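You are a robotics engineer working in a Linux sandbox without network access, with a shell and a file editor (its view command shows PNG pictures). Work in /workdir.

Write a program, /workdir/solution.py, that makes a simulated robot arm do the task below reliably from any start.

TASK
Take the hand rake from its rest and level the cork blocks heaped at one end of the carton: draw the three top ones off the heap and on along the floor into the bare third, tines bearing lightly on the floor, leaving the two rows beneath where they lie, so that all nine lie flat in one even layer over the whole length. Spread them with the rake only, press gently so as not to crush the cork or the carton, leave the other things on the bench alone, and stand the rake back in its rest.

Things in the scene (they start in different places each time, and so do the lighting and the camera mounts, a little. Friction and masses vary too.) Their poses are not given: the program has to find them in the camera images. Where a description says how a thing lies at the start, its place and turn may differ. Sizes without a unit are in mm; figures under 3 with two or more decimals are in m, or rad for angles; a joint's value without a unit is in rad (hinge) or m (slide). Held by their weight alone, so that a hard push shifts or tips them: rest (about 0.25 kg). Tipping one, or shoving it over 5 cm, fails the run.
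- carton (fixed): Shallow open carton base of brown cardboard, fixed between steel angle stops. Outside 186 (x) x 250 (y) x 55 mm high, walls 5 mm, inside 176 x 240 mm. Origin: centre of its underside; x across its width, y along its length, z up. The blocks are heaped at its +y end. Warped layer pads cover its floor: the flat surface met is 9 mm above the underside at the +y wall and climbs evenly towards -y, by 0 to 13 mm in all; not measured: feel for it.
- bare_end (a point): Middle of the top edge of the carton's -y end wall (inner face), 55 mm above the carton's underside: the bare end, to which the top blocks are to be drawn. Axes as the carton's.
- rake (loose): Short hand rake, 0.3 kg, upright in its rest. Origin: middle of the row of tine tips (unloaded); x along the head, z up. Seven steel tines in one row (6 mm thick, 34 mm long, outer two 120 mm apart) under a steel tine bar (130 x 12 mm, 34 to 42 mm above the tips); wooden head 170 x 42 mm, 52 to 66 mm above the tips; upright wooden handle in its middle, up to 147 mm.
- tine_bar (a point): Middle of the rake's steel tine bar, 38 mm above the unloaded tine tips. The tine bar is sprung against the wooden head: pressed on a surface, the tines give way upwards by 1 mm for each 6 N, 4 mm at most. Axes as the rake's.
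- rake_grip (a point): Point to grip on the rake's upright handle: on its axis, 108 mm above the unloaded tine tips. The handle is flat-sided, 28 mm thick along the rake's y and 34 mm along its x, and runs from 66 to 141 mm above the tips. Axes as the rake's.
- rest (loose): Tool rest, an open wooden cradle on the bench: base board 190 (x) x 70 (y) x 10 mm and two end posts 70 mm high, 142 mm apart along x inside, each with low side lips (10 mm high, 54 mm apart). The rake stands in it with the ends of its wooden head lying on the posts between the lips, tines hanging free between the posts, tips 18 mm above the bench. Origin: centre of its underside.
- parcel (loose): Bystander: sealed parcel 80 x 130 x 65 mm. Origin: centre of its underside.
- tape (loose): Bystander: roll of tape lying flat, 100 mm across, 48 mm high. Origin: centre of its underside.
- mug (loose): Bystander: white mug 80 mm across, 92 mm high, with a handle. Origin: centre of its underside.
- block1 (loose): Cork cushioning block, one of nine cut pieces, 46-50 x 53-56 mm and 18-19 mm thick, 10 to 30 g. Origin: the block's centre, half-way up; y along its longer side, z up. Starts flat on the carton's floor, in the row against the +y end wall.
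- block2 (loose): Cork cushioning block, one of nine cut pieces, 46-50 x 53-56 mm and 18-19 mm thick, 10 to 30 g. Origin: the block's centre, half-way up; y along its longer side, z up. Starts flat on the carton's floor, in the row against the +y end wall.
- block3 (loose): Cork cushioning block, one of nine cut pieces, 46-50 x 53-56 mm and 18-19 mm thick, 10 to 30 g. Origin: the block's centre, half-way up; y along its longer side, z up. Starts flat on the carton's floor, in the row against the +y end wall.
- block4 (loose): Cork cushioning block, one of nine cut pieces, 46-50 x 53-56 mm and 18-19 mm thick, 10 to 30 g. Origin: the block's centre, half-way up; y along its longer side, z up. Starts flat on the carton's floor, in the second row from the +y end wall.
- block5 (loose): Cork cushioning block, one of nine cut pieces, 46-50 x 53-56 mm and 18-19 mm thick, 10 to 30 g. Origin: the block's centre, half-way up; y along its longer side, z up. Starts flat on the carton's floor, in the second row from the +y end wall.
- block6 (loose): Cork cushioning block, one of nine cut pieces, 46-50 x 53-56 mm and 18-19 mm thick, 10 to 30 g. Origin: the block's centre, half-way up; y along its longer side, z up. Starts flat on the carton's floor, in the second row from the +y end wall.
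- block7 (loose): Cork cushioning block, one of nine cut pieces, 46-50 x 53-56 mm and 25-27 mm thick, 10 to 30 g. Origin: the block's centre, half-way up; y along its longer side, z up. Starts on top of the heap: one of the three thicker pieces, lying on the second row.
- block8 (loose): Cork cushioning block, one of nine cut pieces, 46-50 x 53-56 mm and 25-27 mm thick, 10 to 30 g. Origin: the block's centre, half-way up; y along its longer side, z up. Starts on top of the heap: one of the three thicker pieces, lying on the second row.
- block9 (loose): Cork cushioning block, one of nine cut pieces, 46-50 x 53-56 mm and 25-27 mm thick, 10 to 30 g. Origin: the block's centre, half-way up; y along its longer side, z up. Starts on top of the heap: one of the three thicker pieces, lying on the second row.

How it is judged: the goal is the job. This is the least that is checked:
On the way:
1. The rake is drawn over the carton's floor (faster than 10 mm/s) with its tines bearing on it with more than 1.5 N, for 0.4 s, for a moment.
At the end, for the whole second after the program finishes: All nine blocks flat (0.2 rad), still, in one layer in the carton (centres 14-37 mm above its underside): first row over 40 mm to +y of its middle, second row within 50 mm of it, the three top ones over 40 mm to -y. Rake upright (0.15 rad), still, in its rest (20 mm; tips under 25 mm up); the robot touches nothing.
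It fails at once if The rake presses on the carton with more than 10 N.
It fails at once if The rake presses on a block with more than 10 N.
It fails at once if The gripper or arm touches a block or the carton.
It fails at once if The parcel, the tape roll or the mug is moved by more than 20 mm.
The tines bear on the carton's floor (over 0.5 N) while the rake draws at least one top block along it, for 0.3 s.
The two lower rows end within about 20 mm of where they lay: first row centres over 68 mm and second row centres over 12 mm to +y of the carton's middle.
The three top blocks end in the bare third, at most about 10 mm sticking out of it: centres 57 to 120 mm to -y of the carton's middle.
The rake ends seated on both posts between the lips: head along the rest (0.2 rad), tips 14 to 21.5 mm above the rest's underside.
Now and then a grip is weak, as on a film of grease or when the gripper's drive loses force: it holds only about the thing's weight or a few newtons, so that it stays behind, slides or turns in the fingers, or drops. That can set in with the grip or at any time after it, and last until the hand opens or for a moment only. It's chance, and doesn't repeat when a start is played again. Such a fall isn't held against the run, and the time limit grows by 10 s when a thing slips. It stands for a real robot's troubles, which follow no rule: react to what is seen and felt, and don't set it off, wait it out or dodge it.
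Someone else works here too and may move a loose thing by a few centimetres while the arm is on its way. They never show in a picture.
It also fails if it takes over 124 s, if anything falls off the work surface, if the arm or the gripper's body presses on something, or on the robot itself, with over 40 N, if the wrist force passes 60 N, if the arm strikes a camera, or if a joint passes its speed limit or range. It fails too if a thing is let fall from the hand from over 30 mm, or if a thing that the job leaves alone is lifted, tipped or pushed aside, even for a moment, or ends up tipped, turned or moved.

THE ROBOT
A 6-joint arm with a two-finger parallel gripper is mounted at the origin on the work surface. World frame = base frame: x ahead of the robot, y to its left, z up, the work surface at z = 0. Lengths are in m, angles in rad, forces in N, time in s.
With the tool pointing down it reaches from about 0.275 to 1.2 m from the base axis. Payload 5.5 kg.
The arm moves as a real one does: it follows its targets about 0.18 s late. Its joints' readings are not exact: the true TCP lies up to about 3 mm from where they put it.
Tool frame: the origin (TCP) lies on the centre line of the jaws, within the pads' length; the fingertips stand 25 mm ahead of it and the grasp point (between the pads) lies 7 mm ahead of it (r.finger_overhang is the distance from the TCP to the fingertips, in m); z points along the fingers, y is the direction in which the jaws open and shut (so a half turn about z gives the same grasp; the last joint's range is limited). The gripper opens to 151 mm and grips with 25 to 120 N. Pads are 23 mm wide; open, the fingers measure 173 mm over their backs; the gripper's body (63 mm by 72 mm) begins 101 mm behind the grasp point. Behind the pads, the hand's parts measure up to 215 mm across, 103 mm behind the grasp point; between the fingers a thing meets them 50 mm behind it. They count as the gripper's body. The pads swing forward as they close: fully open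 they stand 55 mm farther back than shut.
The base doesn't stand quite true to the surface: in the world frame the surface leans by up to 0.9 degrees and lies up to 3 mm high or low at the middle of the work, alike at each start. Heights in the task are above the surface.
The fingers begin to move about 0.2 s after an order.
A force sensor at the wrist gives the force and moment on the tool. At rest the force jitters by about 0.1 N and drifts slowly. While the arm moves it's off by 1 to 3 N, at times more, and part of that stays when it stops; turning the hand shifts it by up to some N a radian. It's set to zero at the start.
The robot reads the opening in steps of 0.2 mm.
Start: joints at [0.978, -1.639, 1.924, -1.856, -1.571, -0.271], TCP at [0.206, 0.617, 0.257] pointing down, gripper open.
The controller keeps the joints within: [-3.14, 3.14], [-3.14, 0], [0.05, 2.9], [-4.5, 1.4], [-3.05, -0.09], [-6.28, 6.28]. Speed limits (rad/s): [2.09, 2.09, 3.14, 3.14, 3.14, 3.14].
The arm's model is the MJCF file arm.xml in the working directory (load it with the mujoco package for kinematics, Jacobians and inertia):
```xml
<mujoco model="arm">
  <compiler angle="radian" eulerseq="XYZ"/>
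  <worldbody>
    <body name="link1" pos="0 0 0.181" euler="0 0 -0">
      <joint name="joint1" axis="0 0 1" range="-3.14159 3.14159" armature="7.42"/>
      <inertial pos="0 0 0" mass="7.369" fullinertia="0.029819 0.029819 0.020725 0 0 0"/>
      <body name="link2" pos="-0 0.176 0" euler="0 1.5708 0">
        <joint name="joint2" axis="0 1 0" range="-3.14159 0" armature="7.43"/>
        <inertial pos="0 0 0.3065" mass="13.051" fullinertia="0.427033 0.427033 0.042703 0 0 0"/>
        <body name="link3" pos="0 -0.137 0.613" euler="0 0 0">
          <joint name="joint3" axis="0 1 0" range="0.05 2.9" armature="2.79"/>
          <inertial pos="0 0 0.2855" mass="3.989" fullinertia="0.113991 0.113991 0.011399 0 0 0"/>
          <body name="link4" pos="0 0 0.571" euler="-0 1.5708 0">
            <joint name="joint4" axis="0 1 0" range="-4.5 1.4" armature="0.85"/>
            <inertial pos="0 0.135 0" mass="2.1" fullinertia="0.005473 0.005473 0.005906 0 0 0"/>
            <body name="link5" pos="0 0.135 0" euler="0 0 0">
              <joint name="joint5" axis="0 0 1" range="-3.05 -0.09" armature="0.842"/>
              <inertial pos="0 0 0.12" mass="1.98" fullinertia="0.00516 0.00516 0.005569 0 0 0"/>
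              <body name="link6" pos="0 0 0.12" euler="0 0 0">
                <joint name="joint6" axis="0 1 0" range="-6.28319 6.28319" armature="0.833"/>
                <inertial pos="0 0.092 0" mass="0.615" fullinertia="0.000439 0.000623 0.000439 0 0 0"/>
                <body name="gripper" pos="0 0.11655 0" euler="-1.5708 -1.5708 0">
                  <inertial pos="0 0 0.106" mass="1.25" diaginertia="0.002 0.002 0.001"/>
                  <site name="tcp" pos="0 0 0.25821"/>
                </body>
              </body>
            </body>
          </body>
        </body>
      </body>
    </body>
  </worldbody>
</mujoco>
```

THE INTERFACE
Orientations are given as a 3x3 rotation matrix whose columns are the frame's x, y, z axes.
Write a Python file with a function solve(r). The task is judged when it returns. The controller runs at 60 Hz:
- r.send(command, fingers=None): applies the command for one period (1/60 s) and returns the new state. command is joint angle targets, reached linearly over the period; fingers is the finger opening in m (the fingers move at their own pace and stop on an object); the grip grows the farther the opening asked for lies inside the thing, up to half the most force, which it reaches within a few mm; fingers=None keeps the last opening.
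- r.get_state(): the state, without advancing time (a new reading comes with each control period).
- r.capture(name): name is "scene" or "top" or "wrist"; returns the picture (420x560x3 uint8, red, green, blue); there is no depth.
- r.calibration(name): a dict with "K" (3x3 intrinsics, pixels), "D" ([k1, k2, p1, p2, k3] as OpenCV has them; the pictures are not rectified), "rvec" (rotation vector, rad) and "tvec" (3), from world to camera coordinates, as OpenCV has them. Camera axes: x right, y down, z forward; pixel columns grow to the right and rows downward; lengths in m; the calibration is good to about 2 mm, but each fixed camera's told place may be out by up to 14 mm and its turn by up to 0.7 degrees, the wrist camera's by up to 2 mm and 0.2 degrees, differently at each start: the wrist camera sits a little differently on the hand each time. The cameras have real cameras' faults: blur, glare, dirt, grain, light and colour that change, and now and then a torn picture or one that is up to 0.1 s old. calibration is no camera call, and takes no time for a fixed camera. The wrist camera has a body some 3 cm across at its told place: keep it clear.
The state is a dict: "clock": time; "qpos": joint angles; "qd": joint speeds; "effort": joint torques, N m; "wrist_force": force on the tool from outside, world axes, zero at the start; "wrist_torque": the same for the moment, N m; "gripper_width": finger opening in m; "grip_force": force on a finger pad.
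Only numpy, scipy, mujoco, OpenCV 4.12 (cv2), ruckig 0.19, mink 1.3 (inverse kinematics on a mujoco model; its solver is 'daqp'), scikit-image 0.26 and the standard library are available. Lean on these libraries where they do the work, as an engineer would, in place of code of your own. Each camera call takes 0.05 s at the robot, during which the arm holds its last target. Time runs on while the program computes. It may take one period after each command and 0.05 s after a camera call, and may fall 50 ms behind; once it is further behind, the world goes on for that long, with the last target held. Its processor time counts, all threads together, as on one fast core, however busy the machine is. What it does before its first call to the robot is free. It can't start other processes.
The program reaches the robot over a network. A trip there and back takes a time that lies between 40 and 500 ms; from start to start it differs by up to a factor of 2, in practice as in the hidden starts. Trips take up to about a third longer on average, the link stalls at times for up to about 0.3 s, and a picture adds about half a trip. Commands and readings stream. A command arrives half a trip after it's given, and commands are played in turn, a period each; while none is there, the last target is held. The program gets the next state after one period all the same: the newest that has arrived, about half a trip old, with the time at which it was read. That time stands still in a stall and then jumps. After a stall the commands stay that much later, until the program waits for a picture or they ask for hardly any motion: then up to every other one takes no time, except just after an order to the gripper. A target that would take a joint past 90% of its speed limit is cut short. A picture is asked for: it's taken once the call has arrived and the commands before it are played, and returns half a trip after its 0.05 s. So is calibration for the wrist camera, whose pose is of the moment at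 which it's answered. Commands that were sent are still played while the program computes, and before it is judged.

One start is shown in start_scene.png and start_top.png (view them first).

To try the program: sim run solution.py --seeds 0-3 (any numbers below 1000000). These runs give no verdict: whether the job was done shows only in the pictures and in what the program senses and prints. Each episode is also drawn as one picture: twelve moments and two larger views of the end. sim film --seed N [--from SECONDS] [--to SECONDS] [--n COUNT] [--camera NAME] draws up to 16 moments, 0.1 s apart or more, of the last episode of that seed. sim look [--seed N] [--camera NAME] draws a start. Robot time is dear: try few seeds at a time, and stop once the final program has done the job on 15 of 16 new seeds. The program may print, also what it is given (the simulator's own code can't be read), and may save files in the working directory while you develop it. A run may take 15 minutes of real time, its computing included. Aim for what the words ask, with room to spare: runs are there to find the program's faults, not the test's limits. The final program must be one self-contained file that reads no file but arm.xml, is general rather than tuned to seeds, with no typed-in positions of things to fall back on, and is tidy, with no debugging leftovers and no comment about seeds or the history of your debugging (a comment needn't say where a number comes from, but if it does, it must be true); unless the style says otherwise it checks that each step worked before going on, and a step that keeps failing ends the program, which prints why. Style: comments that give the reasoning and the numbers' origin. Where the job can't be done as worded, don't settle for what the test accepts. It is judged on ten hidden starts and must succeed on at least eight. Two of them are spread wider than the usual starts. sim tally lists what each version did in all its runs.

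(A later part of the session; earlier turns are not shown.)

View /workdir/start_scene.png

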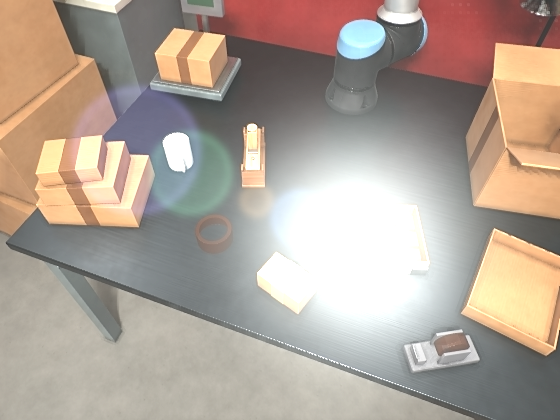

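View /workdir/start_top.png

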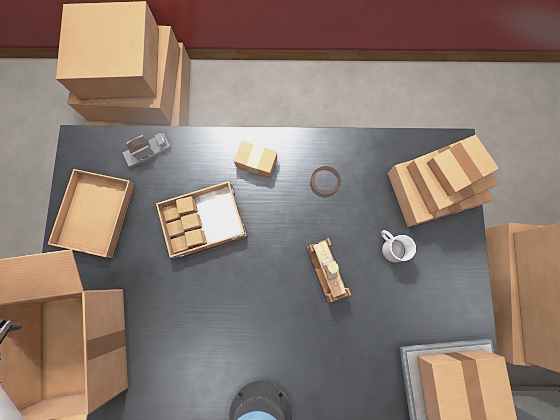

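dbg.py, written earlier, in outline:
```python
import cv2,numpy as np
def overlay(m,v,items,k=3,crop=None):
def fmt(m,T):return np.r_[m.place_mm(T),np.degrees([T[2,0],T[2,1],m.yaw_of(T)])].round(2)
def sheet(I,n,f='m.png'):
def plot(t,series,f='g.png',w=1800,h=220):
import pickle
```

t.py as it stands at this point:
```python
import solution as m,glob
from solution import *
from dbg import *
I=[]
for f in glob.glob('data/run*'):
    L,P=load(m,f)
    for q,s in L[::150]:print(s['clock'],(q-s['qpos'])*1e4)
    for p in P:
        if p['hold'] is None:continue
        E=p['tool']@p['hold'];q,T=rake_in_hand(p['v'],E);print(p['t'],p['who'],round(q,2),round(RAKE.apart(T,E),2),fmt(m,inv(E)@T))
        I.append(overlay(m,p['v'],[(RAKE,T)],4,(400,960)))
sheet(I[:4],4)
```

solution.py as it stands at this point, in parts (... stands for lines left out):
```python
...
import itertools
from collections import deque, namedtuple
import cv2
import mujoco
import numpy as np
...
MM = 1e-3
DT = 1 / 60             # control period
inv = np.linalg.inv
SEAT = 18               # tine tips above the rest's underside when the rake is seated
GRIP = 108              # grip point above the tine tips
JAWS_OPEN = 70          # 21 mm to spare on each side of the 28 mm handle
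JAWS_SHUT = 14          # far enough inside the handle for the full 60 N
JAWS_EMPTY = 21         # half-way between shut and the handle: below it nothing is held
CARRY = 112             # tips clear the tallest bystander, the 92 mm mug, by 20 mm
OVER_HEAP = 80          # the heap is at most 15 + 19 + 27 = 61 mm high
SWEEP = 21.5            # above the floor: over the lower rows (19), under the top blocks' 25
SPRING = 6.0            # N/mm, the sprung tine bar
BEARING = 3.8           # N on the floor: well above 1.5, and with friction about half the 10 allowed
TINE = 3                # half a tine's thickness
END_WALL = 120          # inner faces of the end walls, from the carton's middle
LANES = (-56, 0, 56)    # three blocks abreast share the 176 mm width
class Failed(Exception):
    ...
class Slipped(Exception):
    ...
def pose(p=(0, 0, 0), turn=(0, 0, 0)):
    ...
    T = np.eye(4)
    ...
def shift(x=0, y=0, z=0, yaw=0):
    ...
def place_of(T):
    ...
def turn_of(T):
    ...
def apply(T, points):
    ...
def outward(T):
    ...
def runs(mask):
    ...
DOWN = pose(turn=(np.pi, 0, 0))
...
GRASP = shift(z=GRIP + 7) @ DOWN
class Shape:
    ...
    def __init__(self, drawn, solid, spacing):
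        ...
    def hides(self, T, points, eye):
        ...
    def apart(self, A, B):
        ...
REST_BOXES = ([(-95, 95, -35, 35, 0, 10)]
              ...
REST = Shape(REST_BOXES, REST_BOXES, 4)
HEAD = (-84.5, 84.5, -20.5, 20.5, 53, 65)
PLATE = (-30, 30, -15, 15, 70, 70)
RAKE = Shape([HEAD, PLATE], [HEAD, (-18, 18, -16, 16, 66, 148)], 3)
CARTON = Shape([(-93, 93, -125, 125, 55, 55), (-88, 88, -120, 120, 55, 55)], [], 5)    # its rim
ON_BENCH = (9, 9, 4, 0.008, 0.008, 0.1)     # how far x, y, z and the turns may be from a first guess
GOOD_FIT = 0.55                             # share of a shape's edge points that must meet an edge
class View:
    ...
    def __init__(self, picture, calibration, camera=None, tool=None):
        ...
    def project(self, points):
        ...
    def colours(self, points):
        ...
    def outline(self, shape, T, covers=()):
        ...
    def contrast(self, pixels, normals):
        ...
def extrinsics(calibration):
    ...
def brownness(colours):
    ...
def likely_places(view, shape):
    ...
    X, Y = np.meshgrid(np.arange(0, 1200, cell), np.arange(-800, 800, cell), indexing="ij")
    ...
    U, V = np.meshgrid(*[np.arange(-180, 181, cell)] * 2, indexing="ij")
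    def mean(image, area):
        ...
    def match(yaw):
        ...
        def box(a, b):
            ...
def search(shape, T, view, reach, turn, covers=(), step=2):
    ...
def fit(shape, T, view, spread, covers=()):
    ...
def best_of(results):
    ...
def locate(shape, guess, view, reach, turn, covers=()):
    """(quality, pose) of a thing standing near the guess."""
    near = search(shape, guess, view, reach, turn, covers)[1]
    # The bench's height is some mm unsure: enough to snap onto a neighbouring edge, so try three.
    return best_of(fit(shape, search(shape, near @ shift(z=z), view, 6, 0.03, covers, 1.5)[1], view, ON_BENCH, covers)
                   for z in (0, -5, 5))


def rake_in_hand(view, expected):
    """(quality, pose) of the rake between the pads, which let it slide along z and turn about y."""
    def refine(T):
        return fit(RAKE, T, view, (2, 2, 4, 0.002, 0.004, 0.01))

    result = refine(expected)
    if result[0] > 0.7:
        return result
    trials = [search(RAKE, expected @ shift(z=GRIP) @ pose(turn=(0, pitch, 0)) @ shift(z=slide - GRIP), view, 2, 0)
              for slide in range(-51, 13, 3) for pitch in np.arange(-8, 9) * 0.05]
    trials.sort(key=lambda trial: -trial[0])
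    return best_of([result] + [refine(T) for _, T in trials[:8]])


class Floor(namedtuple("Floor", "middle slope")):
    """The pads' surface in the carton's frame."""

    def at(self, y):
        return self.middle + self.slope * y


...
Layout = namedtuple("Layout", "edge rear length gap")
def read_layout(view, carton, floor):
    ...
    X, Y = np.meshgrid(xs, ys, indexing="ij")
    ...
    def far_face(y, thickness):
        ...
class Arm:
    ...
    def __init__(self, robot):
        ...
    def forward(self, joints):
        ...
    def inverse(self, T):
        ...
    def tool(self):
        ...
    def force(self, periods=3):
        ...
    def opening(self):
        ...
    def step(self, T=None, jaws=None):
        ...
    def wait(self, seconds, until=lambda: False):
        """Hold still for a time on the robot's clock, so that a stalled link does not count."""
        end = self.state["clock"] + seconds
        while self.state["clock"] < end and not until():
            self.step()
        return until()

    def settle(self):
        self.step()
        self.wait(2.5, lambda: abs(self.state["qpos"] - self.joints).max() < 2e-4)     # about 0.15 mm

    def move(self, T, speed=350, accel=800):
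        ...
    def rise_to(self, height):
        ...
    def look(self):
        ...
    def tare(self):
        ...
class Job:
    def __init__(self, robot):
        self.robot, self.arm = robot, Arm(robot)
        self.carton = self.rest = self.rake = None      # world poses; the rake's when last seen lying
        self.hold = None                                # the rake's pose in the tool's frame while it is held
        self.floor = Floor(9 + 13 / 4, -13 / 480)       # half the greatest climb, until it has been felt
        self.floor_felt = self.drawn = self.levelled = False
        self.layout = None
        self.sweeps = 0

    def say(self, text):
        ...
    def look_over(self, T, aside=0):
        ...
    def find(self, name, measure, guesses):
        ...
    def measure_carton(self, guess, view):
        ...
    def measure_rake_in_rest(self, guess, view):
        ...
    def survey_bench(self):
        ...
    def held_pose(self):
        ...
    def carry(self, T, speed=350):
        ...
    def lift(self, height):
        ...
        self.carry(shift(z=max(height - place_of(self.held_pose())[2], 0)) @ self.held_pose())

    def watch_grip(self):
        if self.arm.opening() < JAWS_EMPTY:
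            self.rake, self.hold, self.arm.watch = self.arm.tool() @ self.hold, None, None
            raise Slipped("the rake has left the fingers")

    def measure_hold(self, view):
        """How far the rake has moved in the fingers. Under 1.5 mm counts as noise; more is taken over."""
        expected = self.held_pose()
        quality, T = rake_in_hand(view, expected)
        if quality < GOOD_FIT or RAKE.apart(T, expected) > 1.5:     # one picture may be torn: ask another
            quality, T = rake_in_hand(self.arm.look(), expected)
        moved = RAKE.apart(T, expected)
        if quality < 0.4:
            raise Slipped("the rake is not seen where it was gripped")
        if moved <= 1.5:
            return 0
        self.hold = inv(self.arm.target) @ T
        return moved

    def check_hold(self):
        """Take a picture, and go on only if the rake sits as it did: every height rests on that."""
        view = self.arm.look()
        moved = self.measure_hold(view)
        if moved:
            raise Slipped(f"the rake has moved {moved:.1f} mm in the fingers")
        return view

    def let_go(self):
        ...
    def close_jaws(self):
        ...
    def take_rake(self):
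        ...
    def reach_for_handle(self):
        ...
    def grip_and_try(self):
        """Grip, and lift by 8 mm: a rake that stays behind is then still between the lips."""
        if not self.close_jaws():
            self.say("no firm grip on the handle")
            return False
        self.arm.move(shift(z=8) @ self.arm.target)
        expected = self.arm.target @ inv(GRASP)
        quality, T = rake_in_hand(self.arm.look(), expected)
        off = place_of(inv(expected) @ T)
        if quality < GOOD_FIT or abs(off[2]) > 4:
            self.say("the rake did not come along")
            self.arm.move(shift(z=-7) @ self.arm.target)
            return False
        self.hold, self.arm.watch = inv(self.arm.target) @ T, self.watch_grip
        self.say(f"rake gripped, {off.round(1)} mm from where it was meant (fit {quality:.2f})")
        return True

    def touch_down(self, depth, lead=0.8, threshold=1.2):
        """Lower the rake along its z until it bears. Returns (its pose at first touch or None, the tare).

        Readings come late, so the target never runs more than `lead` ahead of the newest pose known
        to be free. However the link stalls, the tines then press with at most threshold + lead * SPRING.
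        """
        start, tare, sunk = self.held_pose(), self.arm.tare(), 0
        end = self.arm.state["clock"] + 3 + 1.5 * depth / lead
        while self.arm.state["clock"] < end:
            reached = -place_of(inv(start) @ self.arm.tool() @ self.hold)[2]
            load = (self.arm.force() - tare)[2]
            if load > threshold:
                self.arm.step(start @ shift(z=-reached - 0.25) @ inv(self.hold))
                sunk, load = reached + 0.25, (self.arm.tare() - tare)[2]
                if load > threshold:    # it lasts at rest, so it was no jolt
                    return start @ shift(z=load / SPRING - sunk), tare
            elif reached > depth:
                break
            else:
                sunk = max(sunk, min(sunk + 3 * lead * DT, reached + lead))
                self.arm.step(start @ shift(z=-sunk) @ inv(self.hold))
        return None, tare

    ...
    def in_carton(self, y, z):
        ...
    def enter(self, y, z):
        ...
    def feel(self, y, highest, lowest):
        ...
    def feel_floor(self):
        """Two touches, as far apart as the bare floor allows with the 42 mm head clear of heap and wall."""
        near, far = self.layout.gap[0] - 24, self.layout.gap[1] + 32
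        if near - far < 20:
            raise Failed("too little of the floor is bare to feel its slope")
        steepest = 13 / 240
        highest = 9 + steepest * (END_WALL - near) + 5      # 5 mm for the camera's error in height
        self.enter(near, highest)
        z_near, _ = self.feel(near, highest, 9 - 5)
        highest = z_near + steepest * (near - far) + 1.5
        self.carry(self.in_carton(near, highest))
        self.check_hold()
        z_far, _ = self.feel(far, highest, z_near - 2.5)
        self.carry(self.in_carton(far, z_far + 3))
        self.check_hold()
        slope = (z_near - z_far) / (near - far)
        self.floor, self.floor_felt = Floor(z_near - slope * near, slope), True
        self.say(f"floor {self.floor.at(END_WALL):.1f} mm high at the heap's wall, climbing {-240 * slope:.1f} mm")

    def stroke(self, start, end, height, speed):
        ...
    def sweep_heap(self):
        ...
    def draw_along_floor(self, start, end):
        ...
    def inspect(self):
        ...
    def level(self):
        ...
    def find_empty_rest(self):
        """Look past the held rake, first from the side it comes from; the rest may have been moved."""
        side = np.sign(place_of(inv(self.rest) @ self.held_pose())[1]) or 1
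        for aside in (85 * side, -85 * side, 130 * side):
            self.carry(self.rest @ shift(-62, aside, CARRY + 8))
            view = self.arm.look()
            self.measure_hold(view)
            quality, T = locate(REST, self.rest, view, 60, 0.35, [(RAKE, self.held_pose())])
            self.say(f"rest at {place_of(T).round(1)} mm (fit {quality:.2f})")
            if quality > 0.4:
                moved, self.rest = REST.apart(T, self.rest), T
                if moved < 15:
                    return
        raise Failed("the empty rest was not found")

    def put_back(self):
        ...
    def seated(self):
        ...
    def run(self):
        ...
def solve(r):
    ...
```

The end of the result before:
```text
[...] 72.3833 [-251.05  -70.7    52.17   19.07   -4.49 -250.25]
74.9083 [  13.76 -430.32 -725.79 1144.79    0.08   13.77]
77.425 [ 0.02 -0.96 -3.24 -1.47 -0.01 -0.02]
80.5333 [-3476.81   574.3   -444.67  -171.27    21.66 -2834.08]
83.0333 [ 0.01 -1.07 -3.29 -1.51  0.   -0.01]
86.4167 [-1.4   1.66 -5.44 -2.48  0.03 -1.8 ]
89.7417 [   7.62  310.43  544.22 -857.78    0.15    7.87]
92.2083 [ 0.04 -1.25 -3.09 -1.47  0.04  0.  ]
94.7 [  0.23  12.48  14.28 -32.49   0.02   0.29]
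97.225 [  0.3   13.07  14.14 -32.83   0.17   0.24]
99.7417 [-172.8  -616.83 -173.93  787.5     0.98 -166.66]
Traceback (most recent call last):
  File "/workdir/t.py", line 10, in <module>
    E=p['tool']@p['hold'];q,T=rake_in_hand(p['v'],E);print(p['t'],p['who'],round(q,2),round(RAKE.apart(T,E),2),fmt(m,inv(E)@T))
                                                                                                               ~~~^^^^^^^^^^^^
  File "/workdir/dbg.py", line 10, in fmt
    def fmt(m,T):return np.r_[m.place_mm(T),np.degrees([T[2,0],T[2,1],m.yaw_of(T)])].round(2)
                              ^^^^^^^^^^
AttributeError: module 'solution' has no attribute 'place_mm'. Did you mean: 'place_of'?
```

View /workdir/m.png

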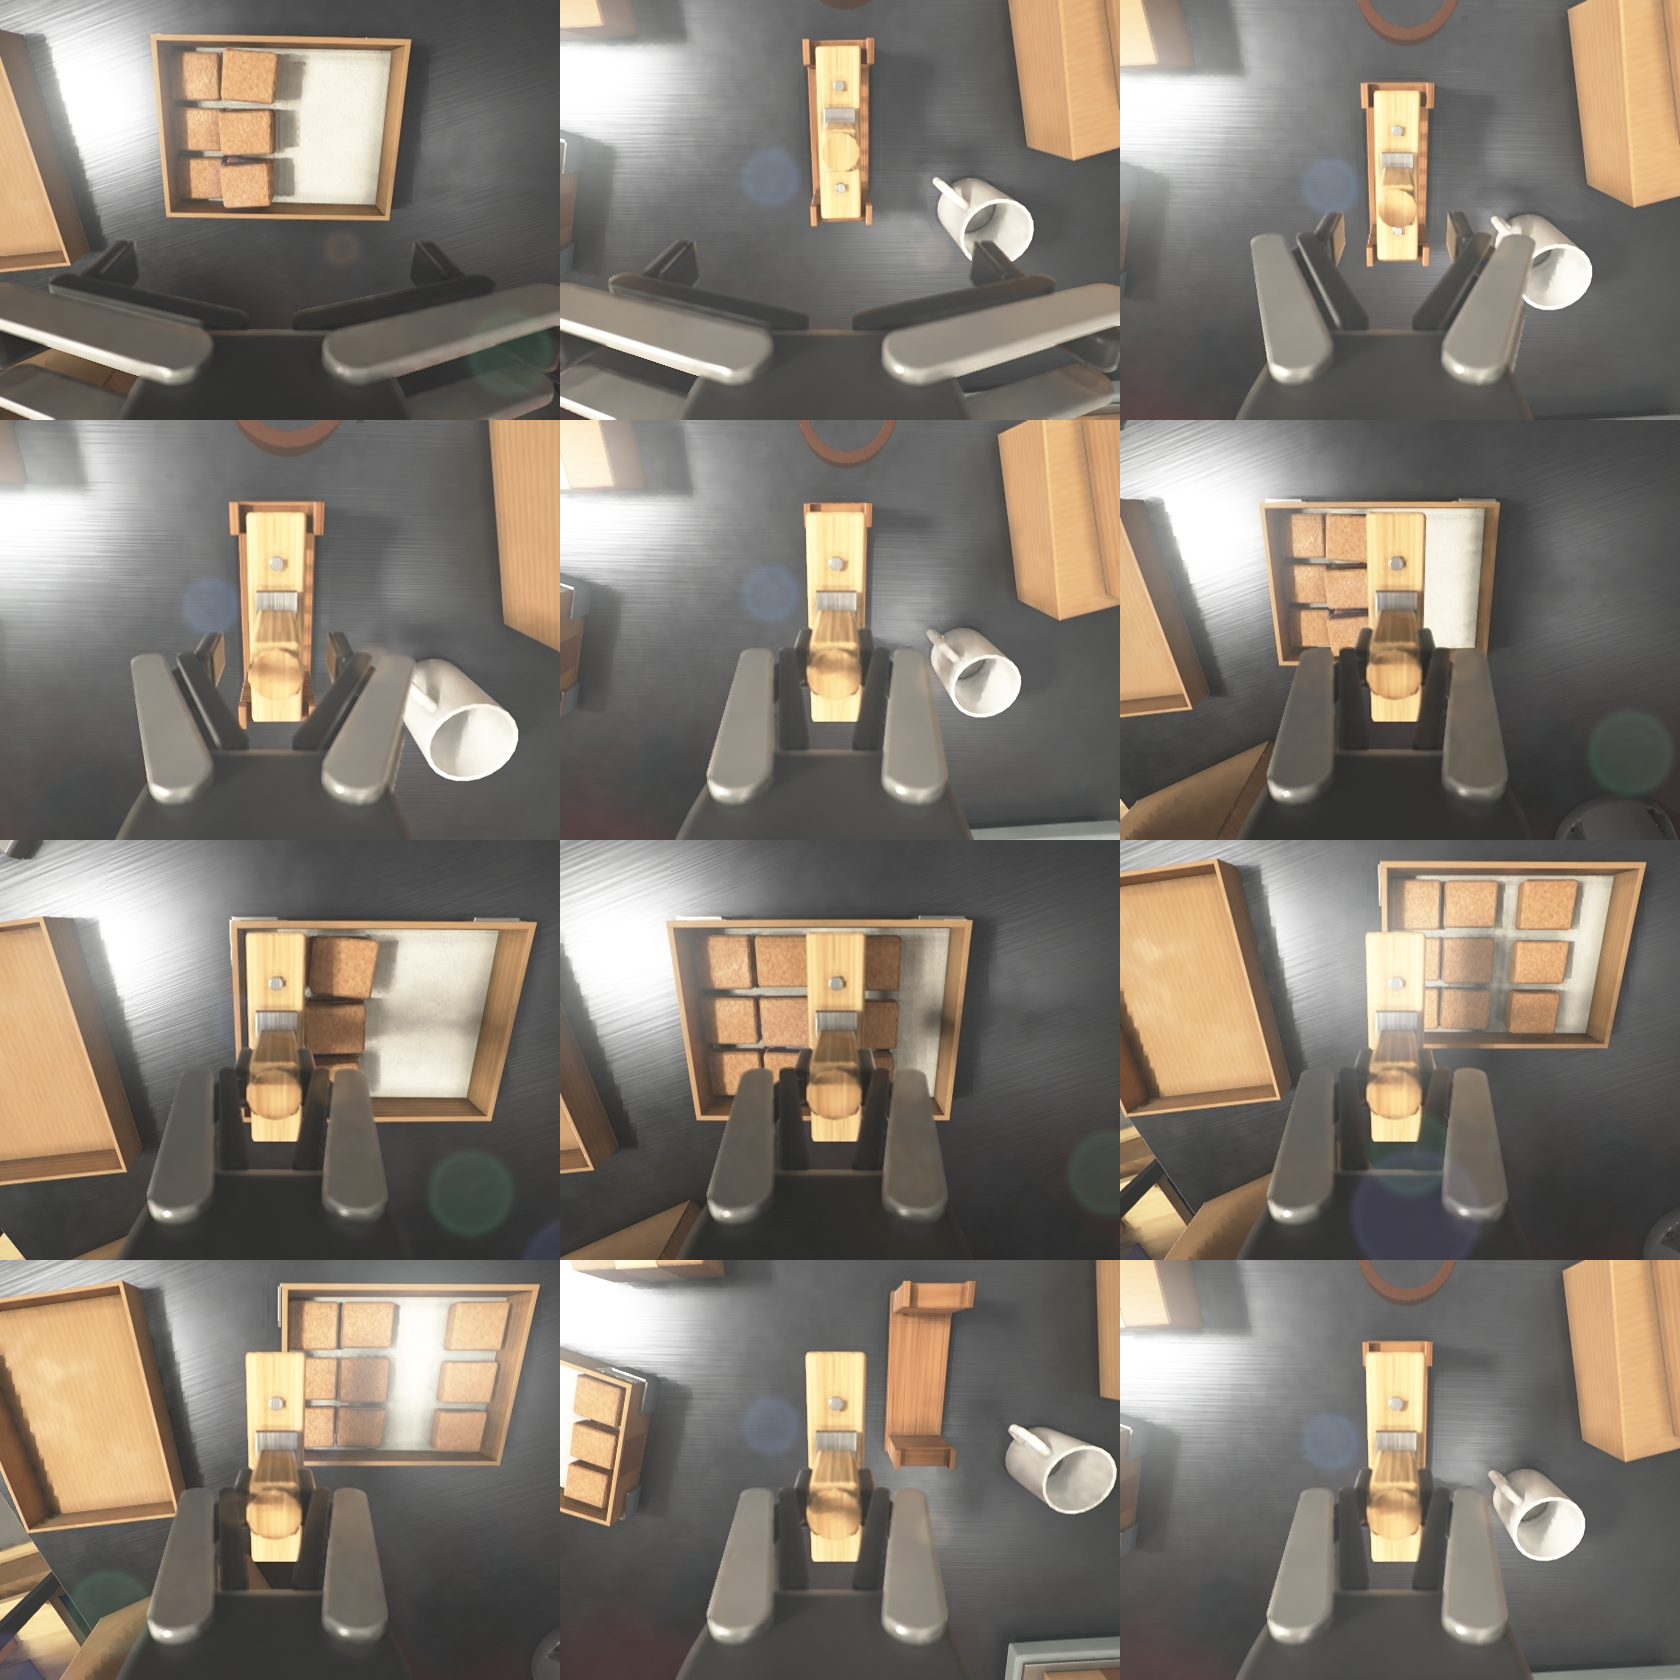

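```bash
cd /workdir; sed -i 's/place_mm/place_of/' dbg.py; cat >> dbg.py <<'E'
def load_p2(m):
    s,l=pickle.load(open('data/p2_74027946.pkl','rb'));mount=pickle.load(open('data/run_2303.pkl','rb'))[1][0]['mount'];P=[]
    for x in s[5:]:
        cam=m.inv(m.extrinsics(x[2]));tool=cam@m.inv(mount);v=m.View(x[1],x[2],cam,tool)
        if not P:hold=m.inv(tool)@m.rake_in_hand(v,tool@m.inv(m.GRASP))[1]
        P.append(dict(t=0,who=x[0],tool=tool,hold=hold,v=v))
    return l,P
E
cat > t.py <<'E'
import solution as m,glob
from solution import *
from dbg import *
I=[]
for L,P in [load(m,f) for f in glob.glob('data/run*')]+[load_p2(m)]:
    J=[]
    for p in P:
        if p['hold'] is None:continue
        E=p['tool']@p['hold'];q,T=rake_in_hand(p['v'],E);print(p['t'],p['who'],round(q,2),round(RAKE.apart(T,E),2),fmt(m,inv(E)@T))
        J.append(overlay(m,p['v'],[(RAKE,T)],4,(380,940)))
    I+=J[:5]
sheet(I,5)
E
python t.py
```

View /workdir/m.png

```text
Traceback (most recent call last):
  File "/workdir/t.py", line 9, in <module>
    E=p['tool']@p['hold'];q,T=rake_in_hand(p['v'],E);print(p['t'],p['who'],round(q,2),round(RAKE.apart(T,E),2),fmt(m,inv(E)@T))
                                                                                                               ~~~^^^^^^^^^^^^
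  File "/workdir/dbg.py", line 10, in fmt
    def fmt(m,T):return np.r_[m.place_of(T),np.degrees([T[2,0],T[2,1],m.yaw_of(T)])].round(2)
                                                                      ^^^^^^^^
AttributeError: module 'solution' has no attribute 'yaw_of'
```

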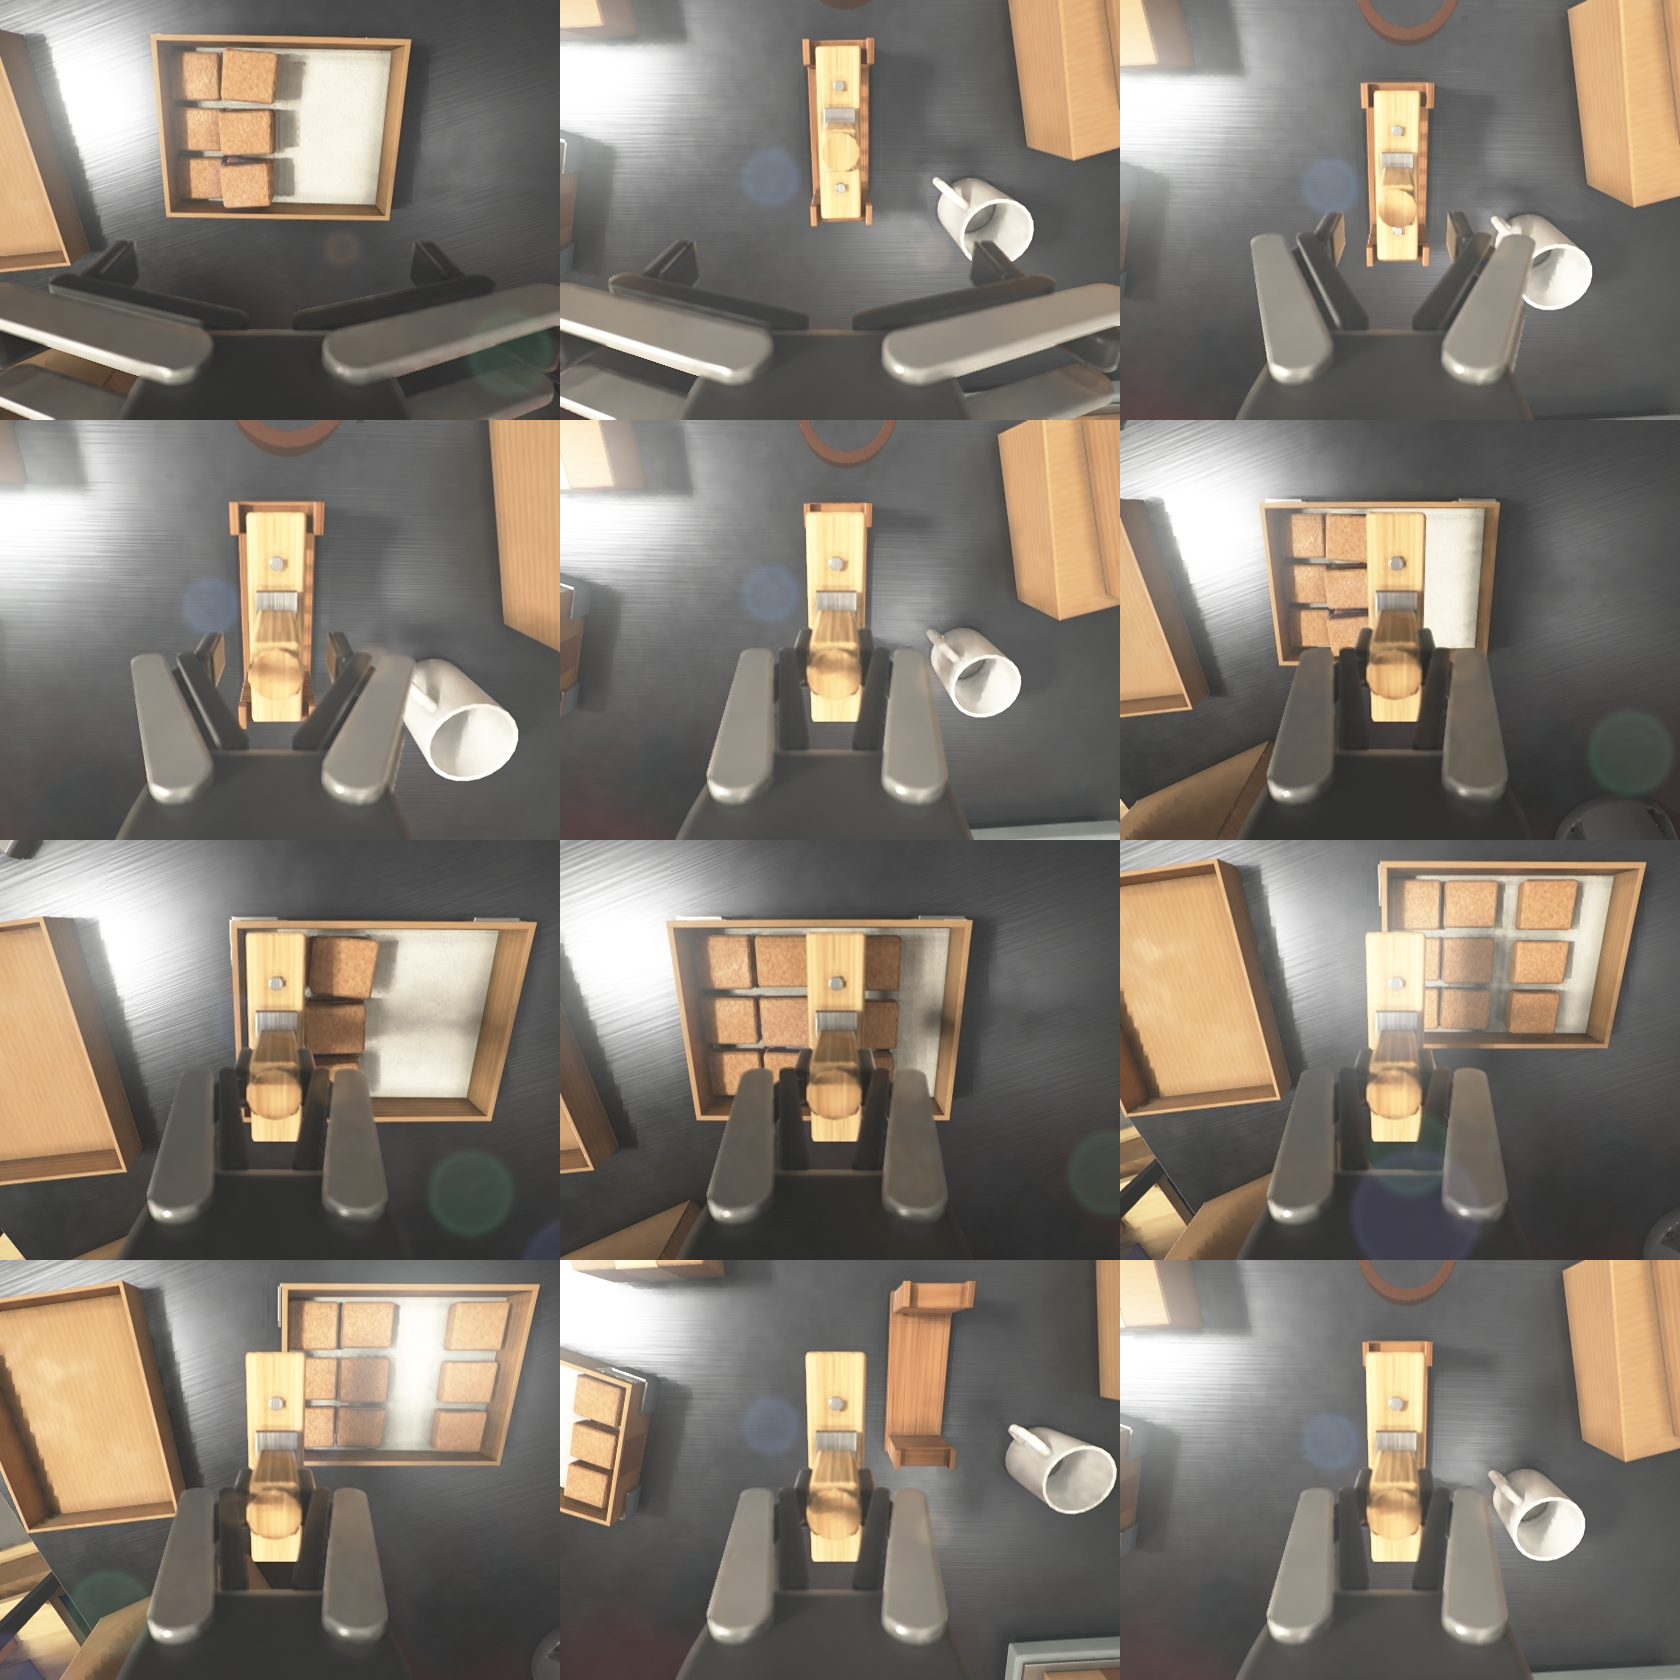

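```bash
cd /workdir; sed -i 's/m\.yaw_of(T)/np.arctan2(T[1,0],T[0,0])/' dbg.py; rm -f m.png; python t.py
```

```text
24.7333 check_hold<enter 0.89 1.13 [ 0.51 -0.33  0.74  0.17  0.   -0.05]
Traceback (most recent call last):
  File "/workdir/t.py", line 10, in <module>
    J.append(overlay(m,p['v'],[(RAKE,T)],4,(380,940)))
             ~~~~~~~^^^^^^^^^^^^^^^^^^^^^^^^^^^^^^^^^
  File "/workdir/dbg.py", line 5, in overlay
    p,_=v.outline(s,T,items);px=(v.project(m.apply(T,p))+.5)*k-.5;allp.append(px)
    ^^^
ValueError: too many values to unpack (expected 2)
```

```bash
cd /workdir; sed -i 's/p,_=v.outline(s,T,items)/p=v.outline(s,T,items)[0]/' dbg.py; python t.py
```

```text
24.7333 check_hold<enter 0.89 1.13 [ 0.51 -0.33  0.74  0.17  0.   -0.05]
37.6667 check_hold<feel_floor 0.87 0.49 [ 0.23 -0.23  0.04  0.1   0.    0.14]
48.0583 check_hold<feel_floor 0.88 0.9 [ 0.26 -0.62  0.17  0.1  -0.    0.17]
53.0583 check_hold<enter 0.94 0.91 [ 0.43 -0.34  0.57  0.19  0.    0.12]
60.3833 check_hold<inspect 0.86 0.71 [ 0.38 -0.05  0.45  0.08  0.    0.18]
64.4083 check_hold<enter 0.89 0.46 [ 0.3  -0.07  0.29  0.06  0.    0.06]
78.3667 check_hold<inspect 0.86 0.71 [ 0.38 -0.05  0.44  0.08  0.    0.19]
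83.8 find_empty_rest<put_back 0.79 0.88 [ 0.38  0.09  0.65  0.12  0.   -0.07]
88.1833 put_back<run 0.81 0.54 [ 0.21  0.17  0.39  0.08  0.   -0.05]
0 held 0.81 0.63 [-0.17  0.1  -0.38 -0.16  0.   -0.01]
0 over 0.93 1.62 [ 0.47 -0.59  0.9   0.02  0.   -0.4 ]
0 behind 0.72 1.29 [-0.51 -0.08 -1.02 -0.05  0.   -0.23]
0 pushed 0.71 0.97 [ 0.11 -0.24 -0.38 -0.28  0.   -0.08]
0 look 0.74 0.8 [-0.12 -0.03 -0.44 -0.23  0.   -0.03]
0 look 0.72 0.7 [-0.11 -0.06 -0.37 -0.21  0.   -0.03]
0 rest 0.78 0.61 [ 0.11  0.05 -0.16 -0.21  0.   -0.1 ]
0 rest 0.79 0.69 [-0.17  0.07 -0.42 -0.18  0.   -0.05]
```

View /workdir/m.png

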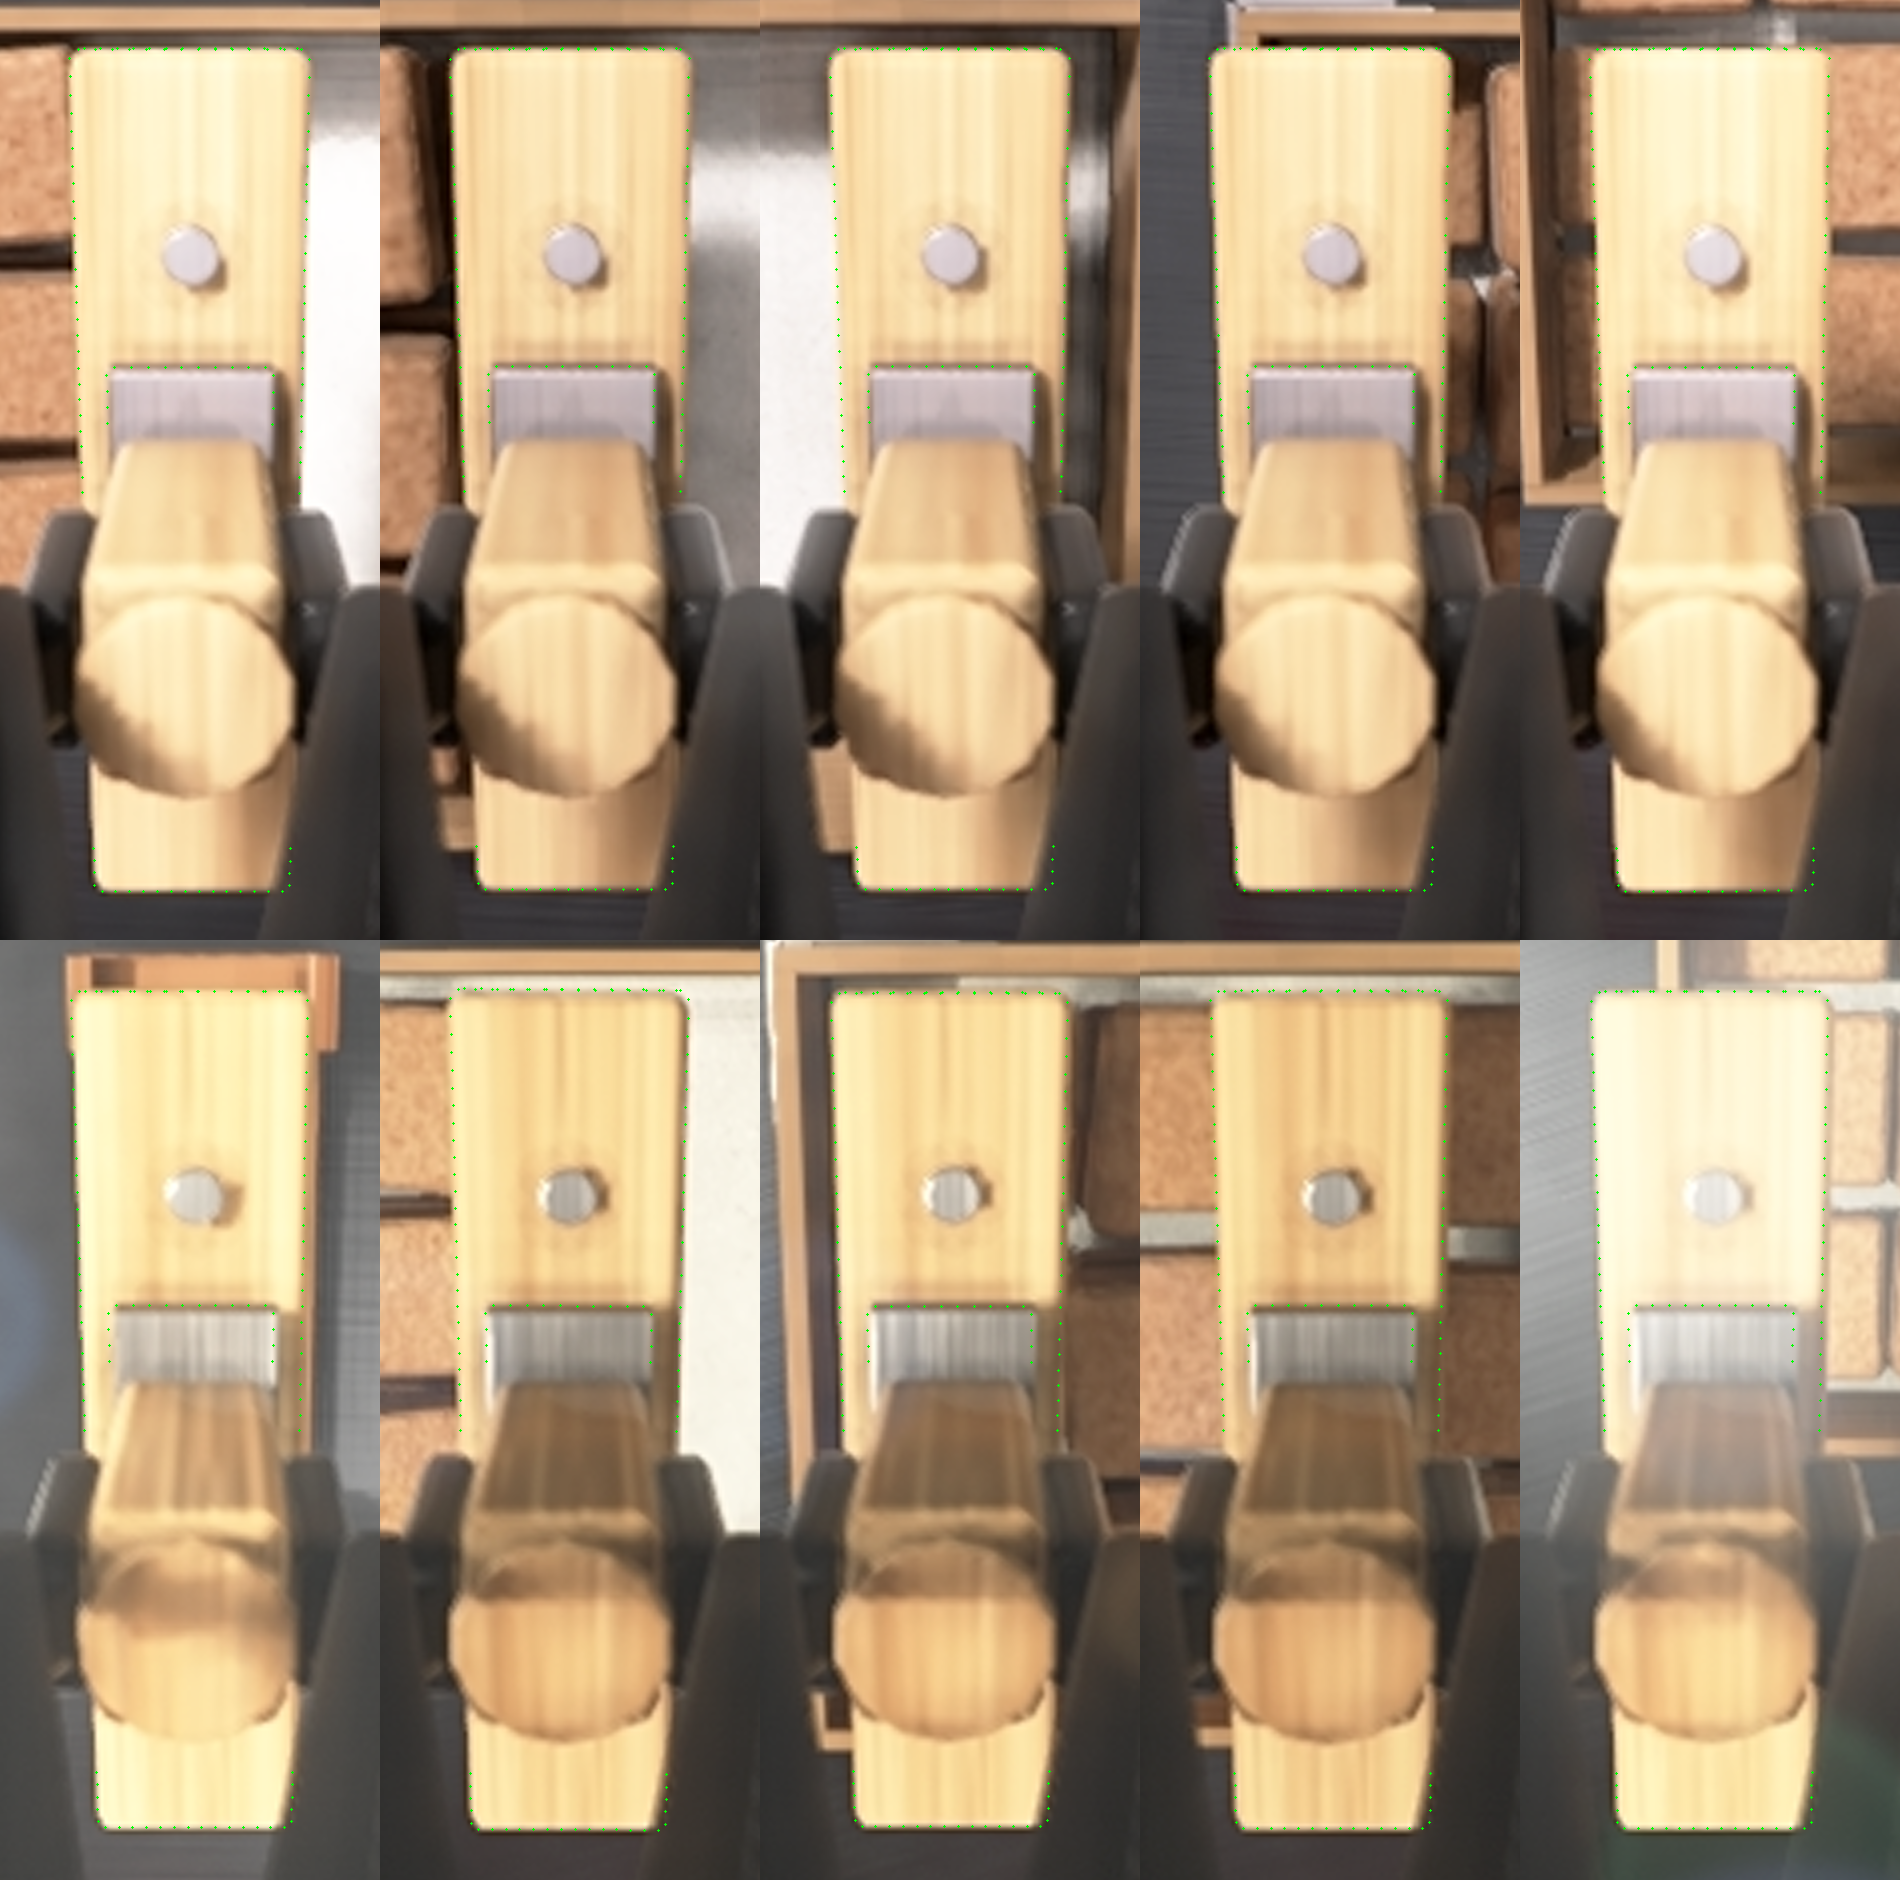

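```bash
cd /workdir; cat > ed.py <<'E'
def edit(*pairs,f='solution.py'):
    s=open(f).read()
    for a,b in pairs:
        if isinstance(a,tuple):
            i=s.index(a[0]);j=s.index(a[1],i);s=s[:i]+b+s[j:]
        else:
            assert s.count(a)==1,(s.count(a),a);s=s.replace(a,b)
    open(f,'w').write(s)
E
python - <<'E'
from ed import edit
edit((('def rake_in_hand','class Floor'),'''def marks(view, rake):
    """How many pixels the head's far end and the plate's near edge lie from where this pose puts them.

    Both are steps from wood to grey whatever lies beside the rake, and both shift when it slides
    (the far end by 0.7 pixels a mm) or turns between the pads. A missing step gives infinity.
    """
    offsets = []
    for x, z in ((HEAD[0], HEAD[5]), (PLATE[1], PLATE[5])):
        pixels = view.project(apply(rake, np.array([(x, y, z) for y in range(-10, 11)]) * MM))
        rows = (pixels + np.arange(-6, 7)[:, None, None] * (0, 1)).astype(np.float32)
        wood = (cv2.remap(view.smooth, rows, None, cv2.INTER_LINEAR) @ (1, 0, -1)).mean(1)
        drop = np.maximum(-np.diff(wood), 0) ** 2
        found = wood[:3].mean() - wood[-3:].mean() > max(8, 0.3 * wood[:3].mean())
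        offsets.append(drop @ np.arange(-5.5, 6) / drop.sum() if found else np.inf)
    return np.array(offsets)


def rake_in_hand(view, expected):
    """(quality, pose) of the rake between the pads, which let it slide along z and turn about y."""
    def refine(T):
        quality, T = fit(RAKE, T, view, (2, 2, 4, 0.002, 0.004, 0.01))
        return quality * np.all(abs(marks(view, T)) < 2.5), T

    result = refine(expected)
    if result[0] > GOOD_FIT:
        return result
    trials = [search(RAKE, expected @ shift(z=GRIP) @ pose(turn=(0, pitch, 0)) @ shift(z=slide - GRIP), view, 2, 0)
              for slide in range(-51, 13, 3) for pitch in np.arange(-8, 9) * 0.05]
    trials.sort(key=lambda trial: -trial[0])
    return best_of([result] + [refine(T) for _, T in trials[:12]])


'''),
('''        self.step()
        self.wait(2.5, lambda: abs(self.state["qpos"] - self.joints).max() < 2e-4)     # about 0.15 mm
''','''        """Wait until the readings show the arm at its target. The rake's weight sags the elbow by 0.0003 rad."""
        self.step()
        self.wait(1.5, lambda: abs(self.state["qpos"] - self.joints).max() < 0.0008)
'''),
(('    def measure_hold','    def check_hold'),'''    def note_hold(self, view, T):
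        self.hold, self.marks = inv(self.arm.target) @ T, marks(view, T)

    def measure_hold(self, view):
        """How far the rake has moved in the fingers since it was last measured; the new hold is taken over."""
        expected = self.held_pose()

        def as_before():
            return np.all(abs(marks(view, expected) - self.marks) < 1.2)    # under 2 mm of sliding

        if as_before():
            return 0
        view = self.arm.look()      # one picture may be torn
        if as_before():
            return 0
        quality, T = rake_in_hand(view, expected)
        if quality < 0.4:
            raise Slipped("the rake is not seen where it was gripped")
        if RAKE.apart(T, expected) < 2:     # the fit's own scatter reaches 1.6 mm
            return 0
        self.note_hold(view, T)
        return RAKE.apart(T, expected)

'''),
('''        quality, T = rake_in_hand(self.arm.look(), expected)
        off =''','''        view = self.arm.look()
        quality, T = rake_in_hand(view, expected)
        off ='''),
('''        self.hold, self.arm.watch = inv(self.arm.target) @ T, self.watch_grip
''','''        self.note_hold(view, T)
        self.arm.watch = self.watch_grip
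'''),
('''        self.floor = Floor(9 + 13''','''        self.marks = None                               # and its marks in the picture at that hold
        self.floor = Floor(9 + 13'''),
('''                    return start @ shift(z=load / SPRING - sunk), tare''','''                    return self.arm.tool() @ self.hold @ shift(z=load / SPRING), tare'''),
('''(END_WALL - near) + 5      # 5 mm for the camera's error in height''','''(END_WALL - near) + 7      # the camera's heights were up to 4 mm off those felt'''),
)
edit(("L.append((q,st));return st","L.append((q,st))\n            if st['clock']>121 and len(J)<2:J.append(0);dump()\n            return st"),
("    o=Job.run","""    def dump():
        tag='%04d'%(abs(r.calibration('top')['tvec'][1])*1e7%10000);print('log',tag)
        pickle.dump((L,P),open('data/%s_%s.pkl'%(PREFIX,tag),'wb'))
    o=Job.run"""),(("    finally:","PREFIX='run'"),"    finally:dump()\n"),f='harness.txt')
E
cat > t_marks.py <<'E'
import solution as m,glob
from solution import *
from dbg import *
for f in sorted(glob.glob('data/run*'))+[0]:
    L,P=load(m,f) if f else load_p2(m)
    M=np.array([marks(p['v'],p['tool']@p['hold']) for p in P if p['hold'] is not None]);print(f);print(M.T)
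E
python t_marks.py && cat solution.py harness.txt > dev.py && sim run dev.py --seeds 0-1
```

```text
data/run_2303.pkl
[[ 0.32  0.01  0.14  0.05  0.23  0.37  0.24  0.73  0.97]
 [-0.12 -0.39 -0.32 -0.38 -0.19 -0.01 -0.18  0.15  0.47]]
0
[[ 0.53  0.22  0.11  0.02  0.4   0.49  0.38  0.5 ]
 [ 0.26 -0.06 -0.16 -0.23  0.15  0.16  0.09  0.22]]
seed 0: ran (42.01 s, 2.73 s of it while the program computed)
  peaks (forces smoothed over 0.04 s; joint_speed as a share of its limit): {'wrist_N': 32.29, 'joint_speed': 0.38}
  printed:
      7.1 s  carton at [550.  171.5   4.4] mm (fit 0.66)
     10.0 s  rest with the rake at [ 662.4 -234.4    0.8] mm (fit 0.80)
     12.1 s  the rake is not where it was seen
     14.3 s  rest with the rake at [ 662.6 -234.3    1.5] mm (fit 0.71)
     20.8 s  the rake did not come along
     24.7 s  rest with the rake at [ 663.2 -234.6    2.8] mm (fit 0.77)
     26.8 s  the rake is not where it was seen
     29.3 s  rest with the rake at [ 663.3 -234.6    3.2] mm (fit 0.77)
     36.0 s  the rake did not come along
     39.8 s  rest with the rake at [ 6.641e+02 -2.359e+02  1.000e-01] mm (fit 0.69)
     39.8 s  stopped: the rake could not be gripped
    log 5560
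seed 1: stopped at 124.01 s: out of time (124.01 s, 2.87 s of it while the program computed)
  peaks (forces smoothed over 0.04 s; joint_speed as a share of its limit): {'wrist_N': 12.11, 'joint_speed': 0.51}
  printed:
      6.6 s  carton at [593.8 251.2   4.4] mm (fit 0.88)
      9.7 s  rest with the rake at [ 507.1 -196.     2. ] mm (fit 0.73)
     16.8 s  rake gripped, [ 0.2  1.6 -0.6] mm from where it was meant (fit 0.77)
     38.0 s  the rake has moved 2.2 mm in the fingers
     42.5 s  rest at [ 506.8 -195.6    2.7] mm (fit 0.72)
     53.8 s  rake bears on the rest with its tips 18.4 mm up
     56.8 s  rest with the rake at [ 507.2 -196.     3.6] mm (fit 0.87)
     56.8 s  rake lies [-0.5  0.1 -0.2] mm from the middle of its seat
     63.8 s  rake gripped, [ 0.   1.6 -0.6] mm from where it was meant (fit 0.81)
     84.5 s  floor 10.7 mm high at the heap's wall, climbing 3.4 mm
     93.2 s  second row ends at y = [6. 6. 7.], top blocks begin at [-18. -18. -17.] and are [49. 51. 51.] mm long
    103.1 s  drawn to y = -50 mm, bearing for 1.6 s with up to 3.8 N
    105.5 s  second row ends at y = [7. 7. 7.], top blocks begin at [-53. -53. -53.] and are [50. 53. 53.] mm long
    109.2 s  rest at [ 507.  -195.9    2.8] mm (fit 0.71)
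    119.8 s  rake bears on the rest with its tips 19.6 mm up
    log 3234
    123.0 s  rest with the rake at [ 507.5 -196.3    4. ] mm (fit 0.84)
    123.0 s  rake lies [-0.5  0.5 -0.8] mm from the middle of its seat
    123.0 s  done: the blocks lie in one layer and the rake is in its rest
    log 3234
seed 0 drawn, picture: /workdir/pics/film_14_0.png
seed 1 drawn, picture: /workdir/pics/film_14_1.png
2 run
```

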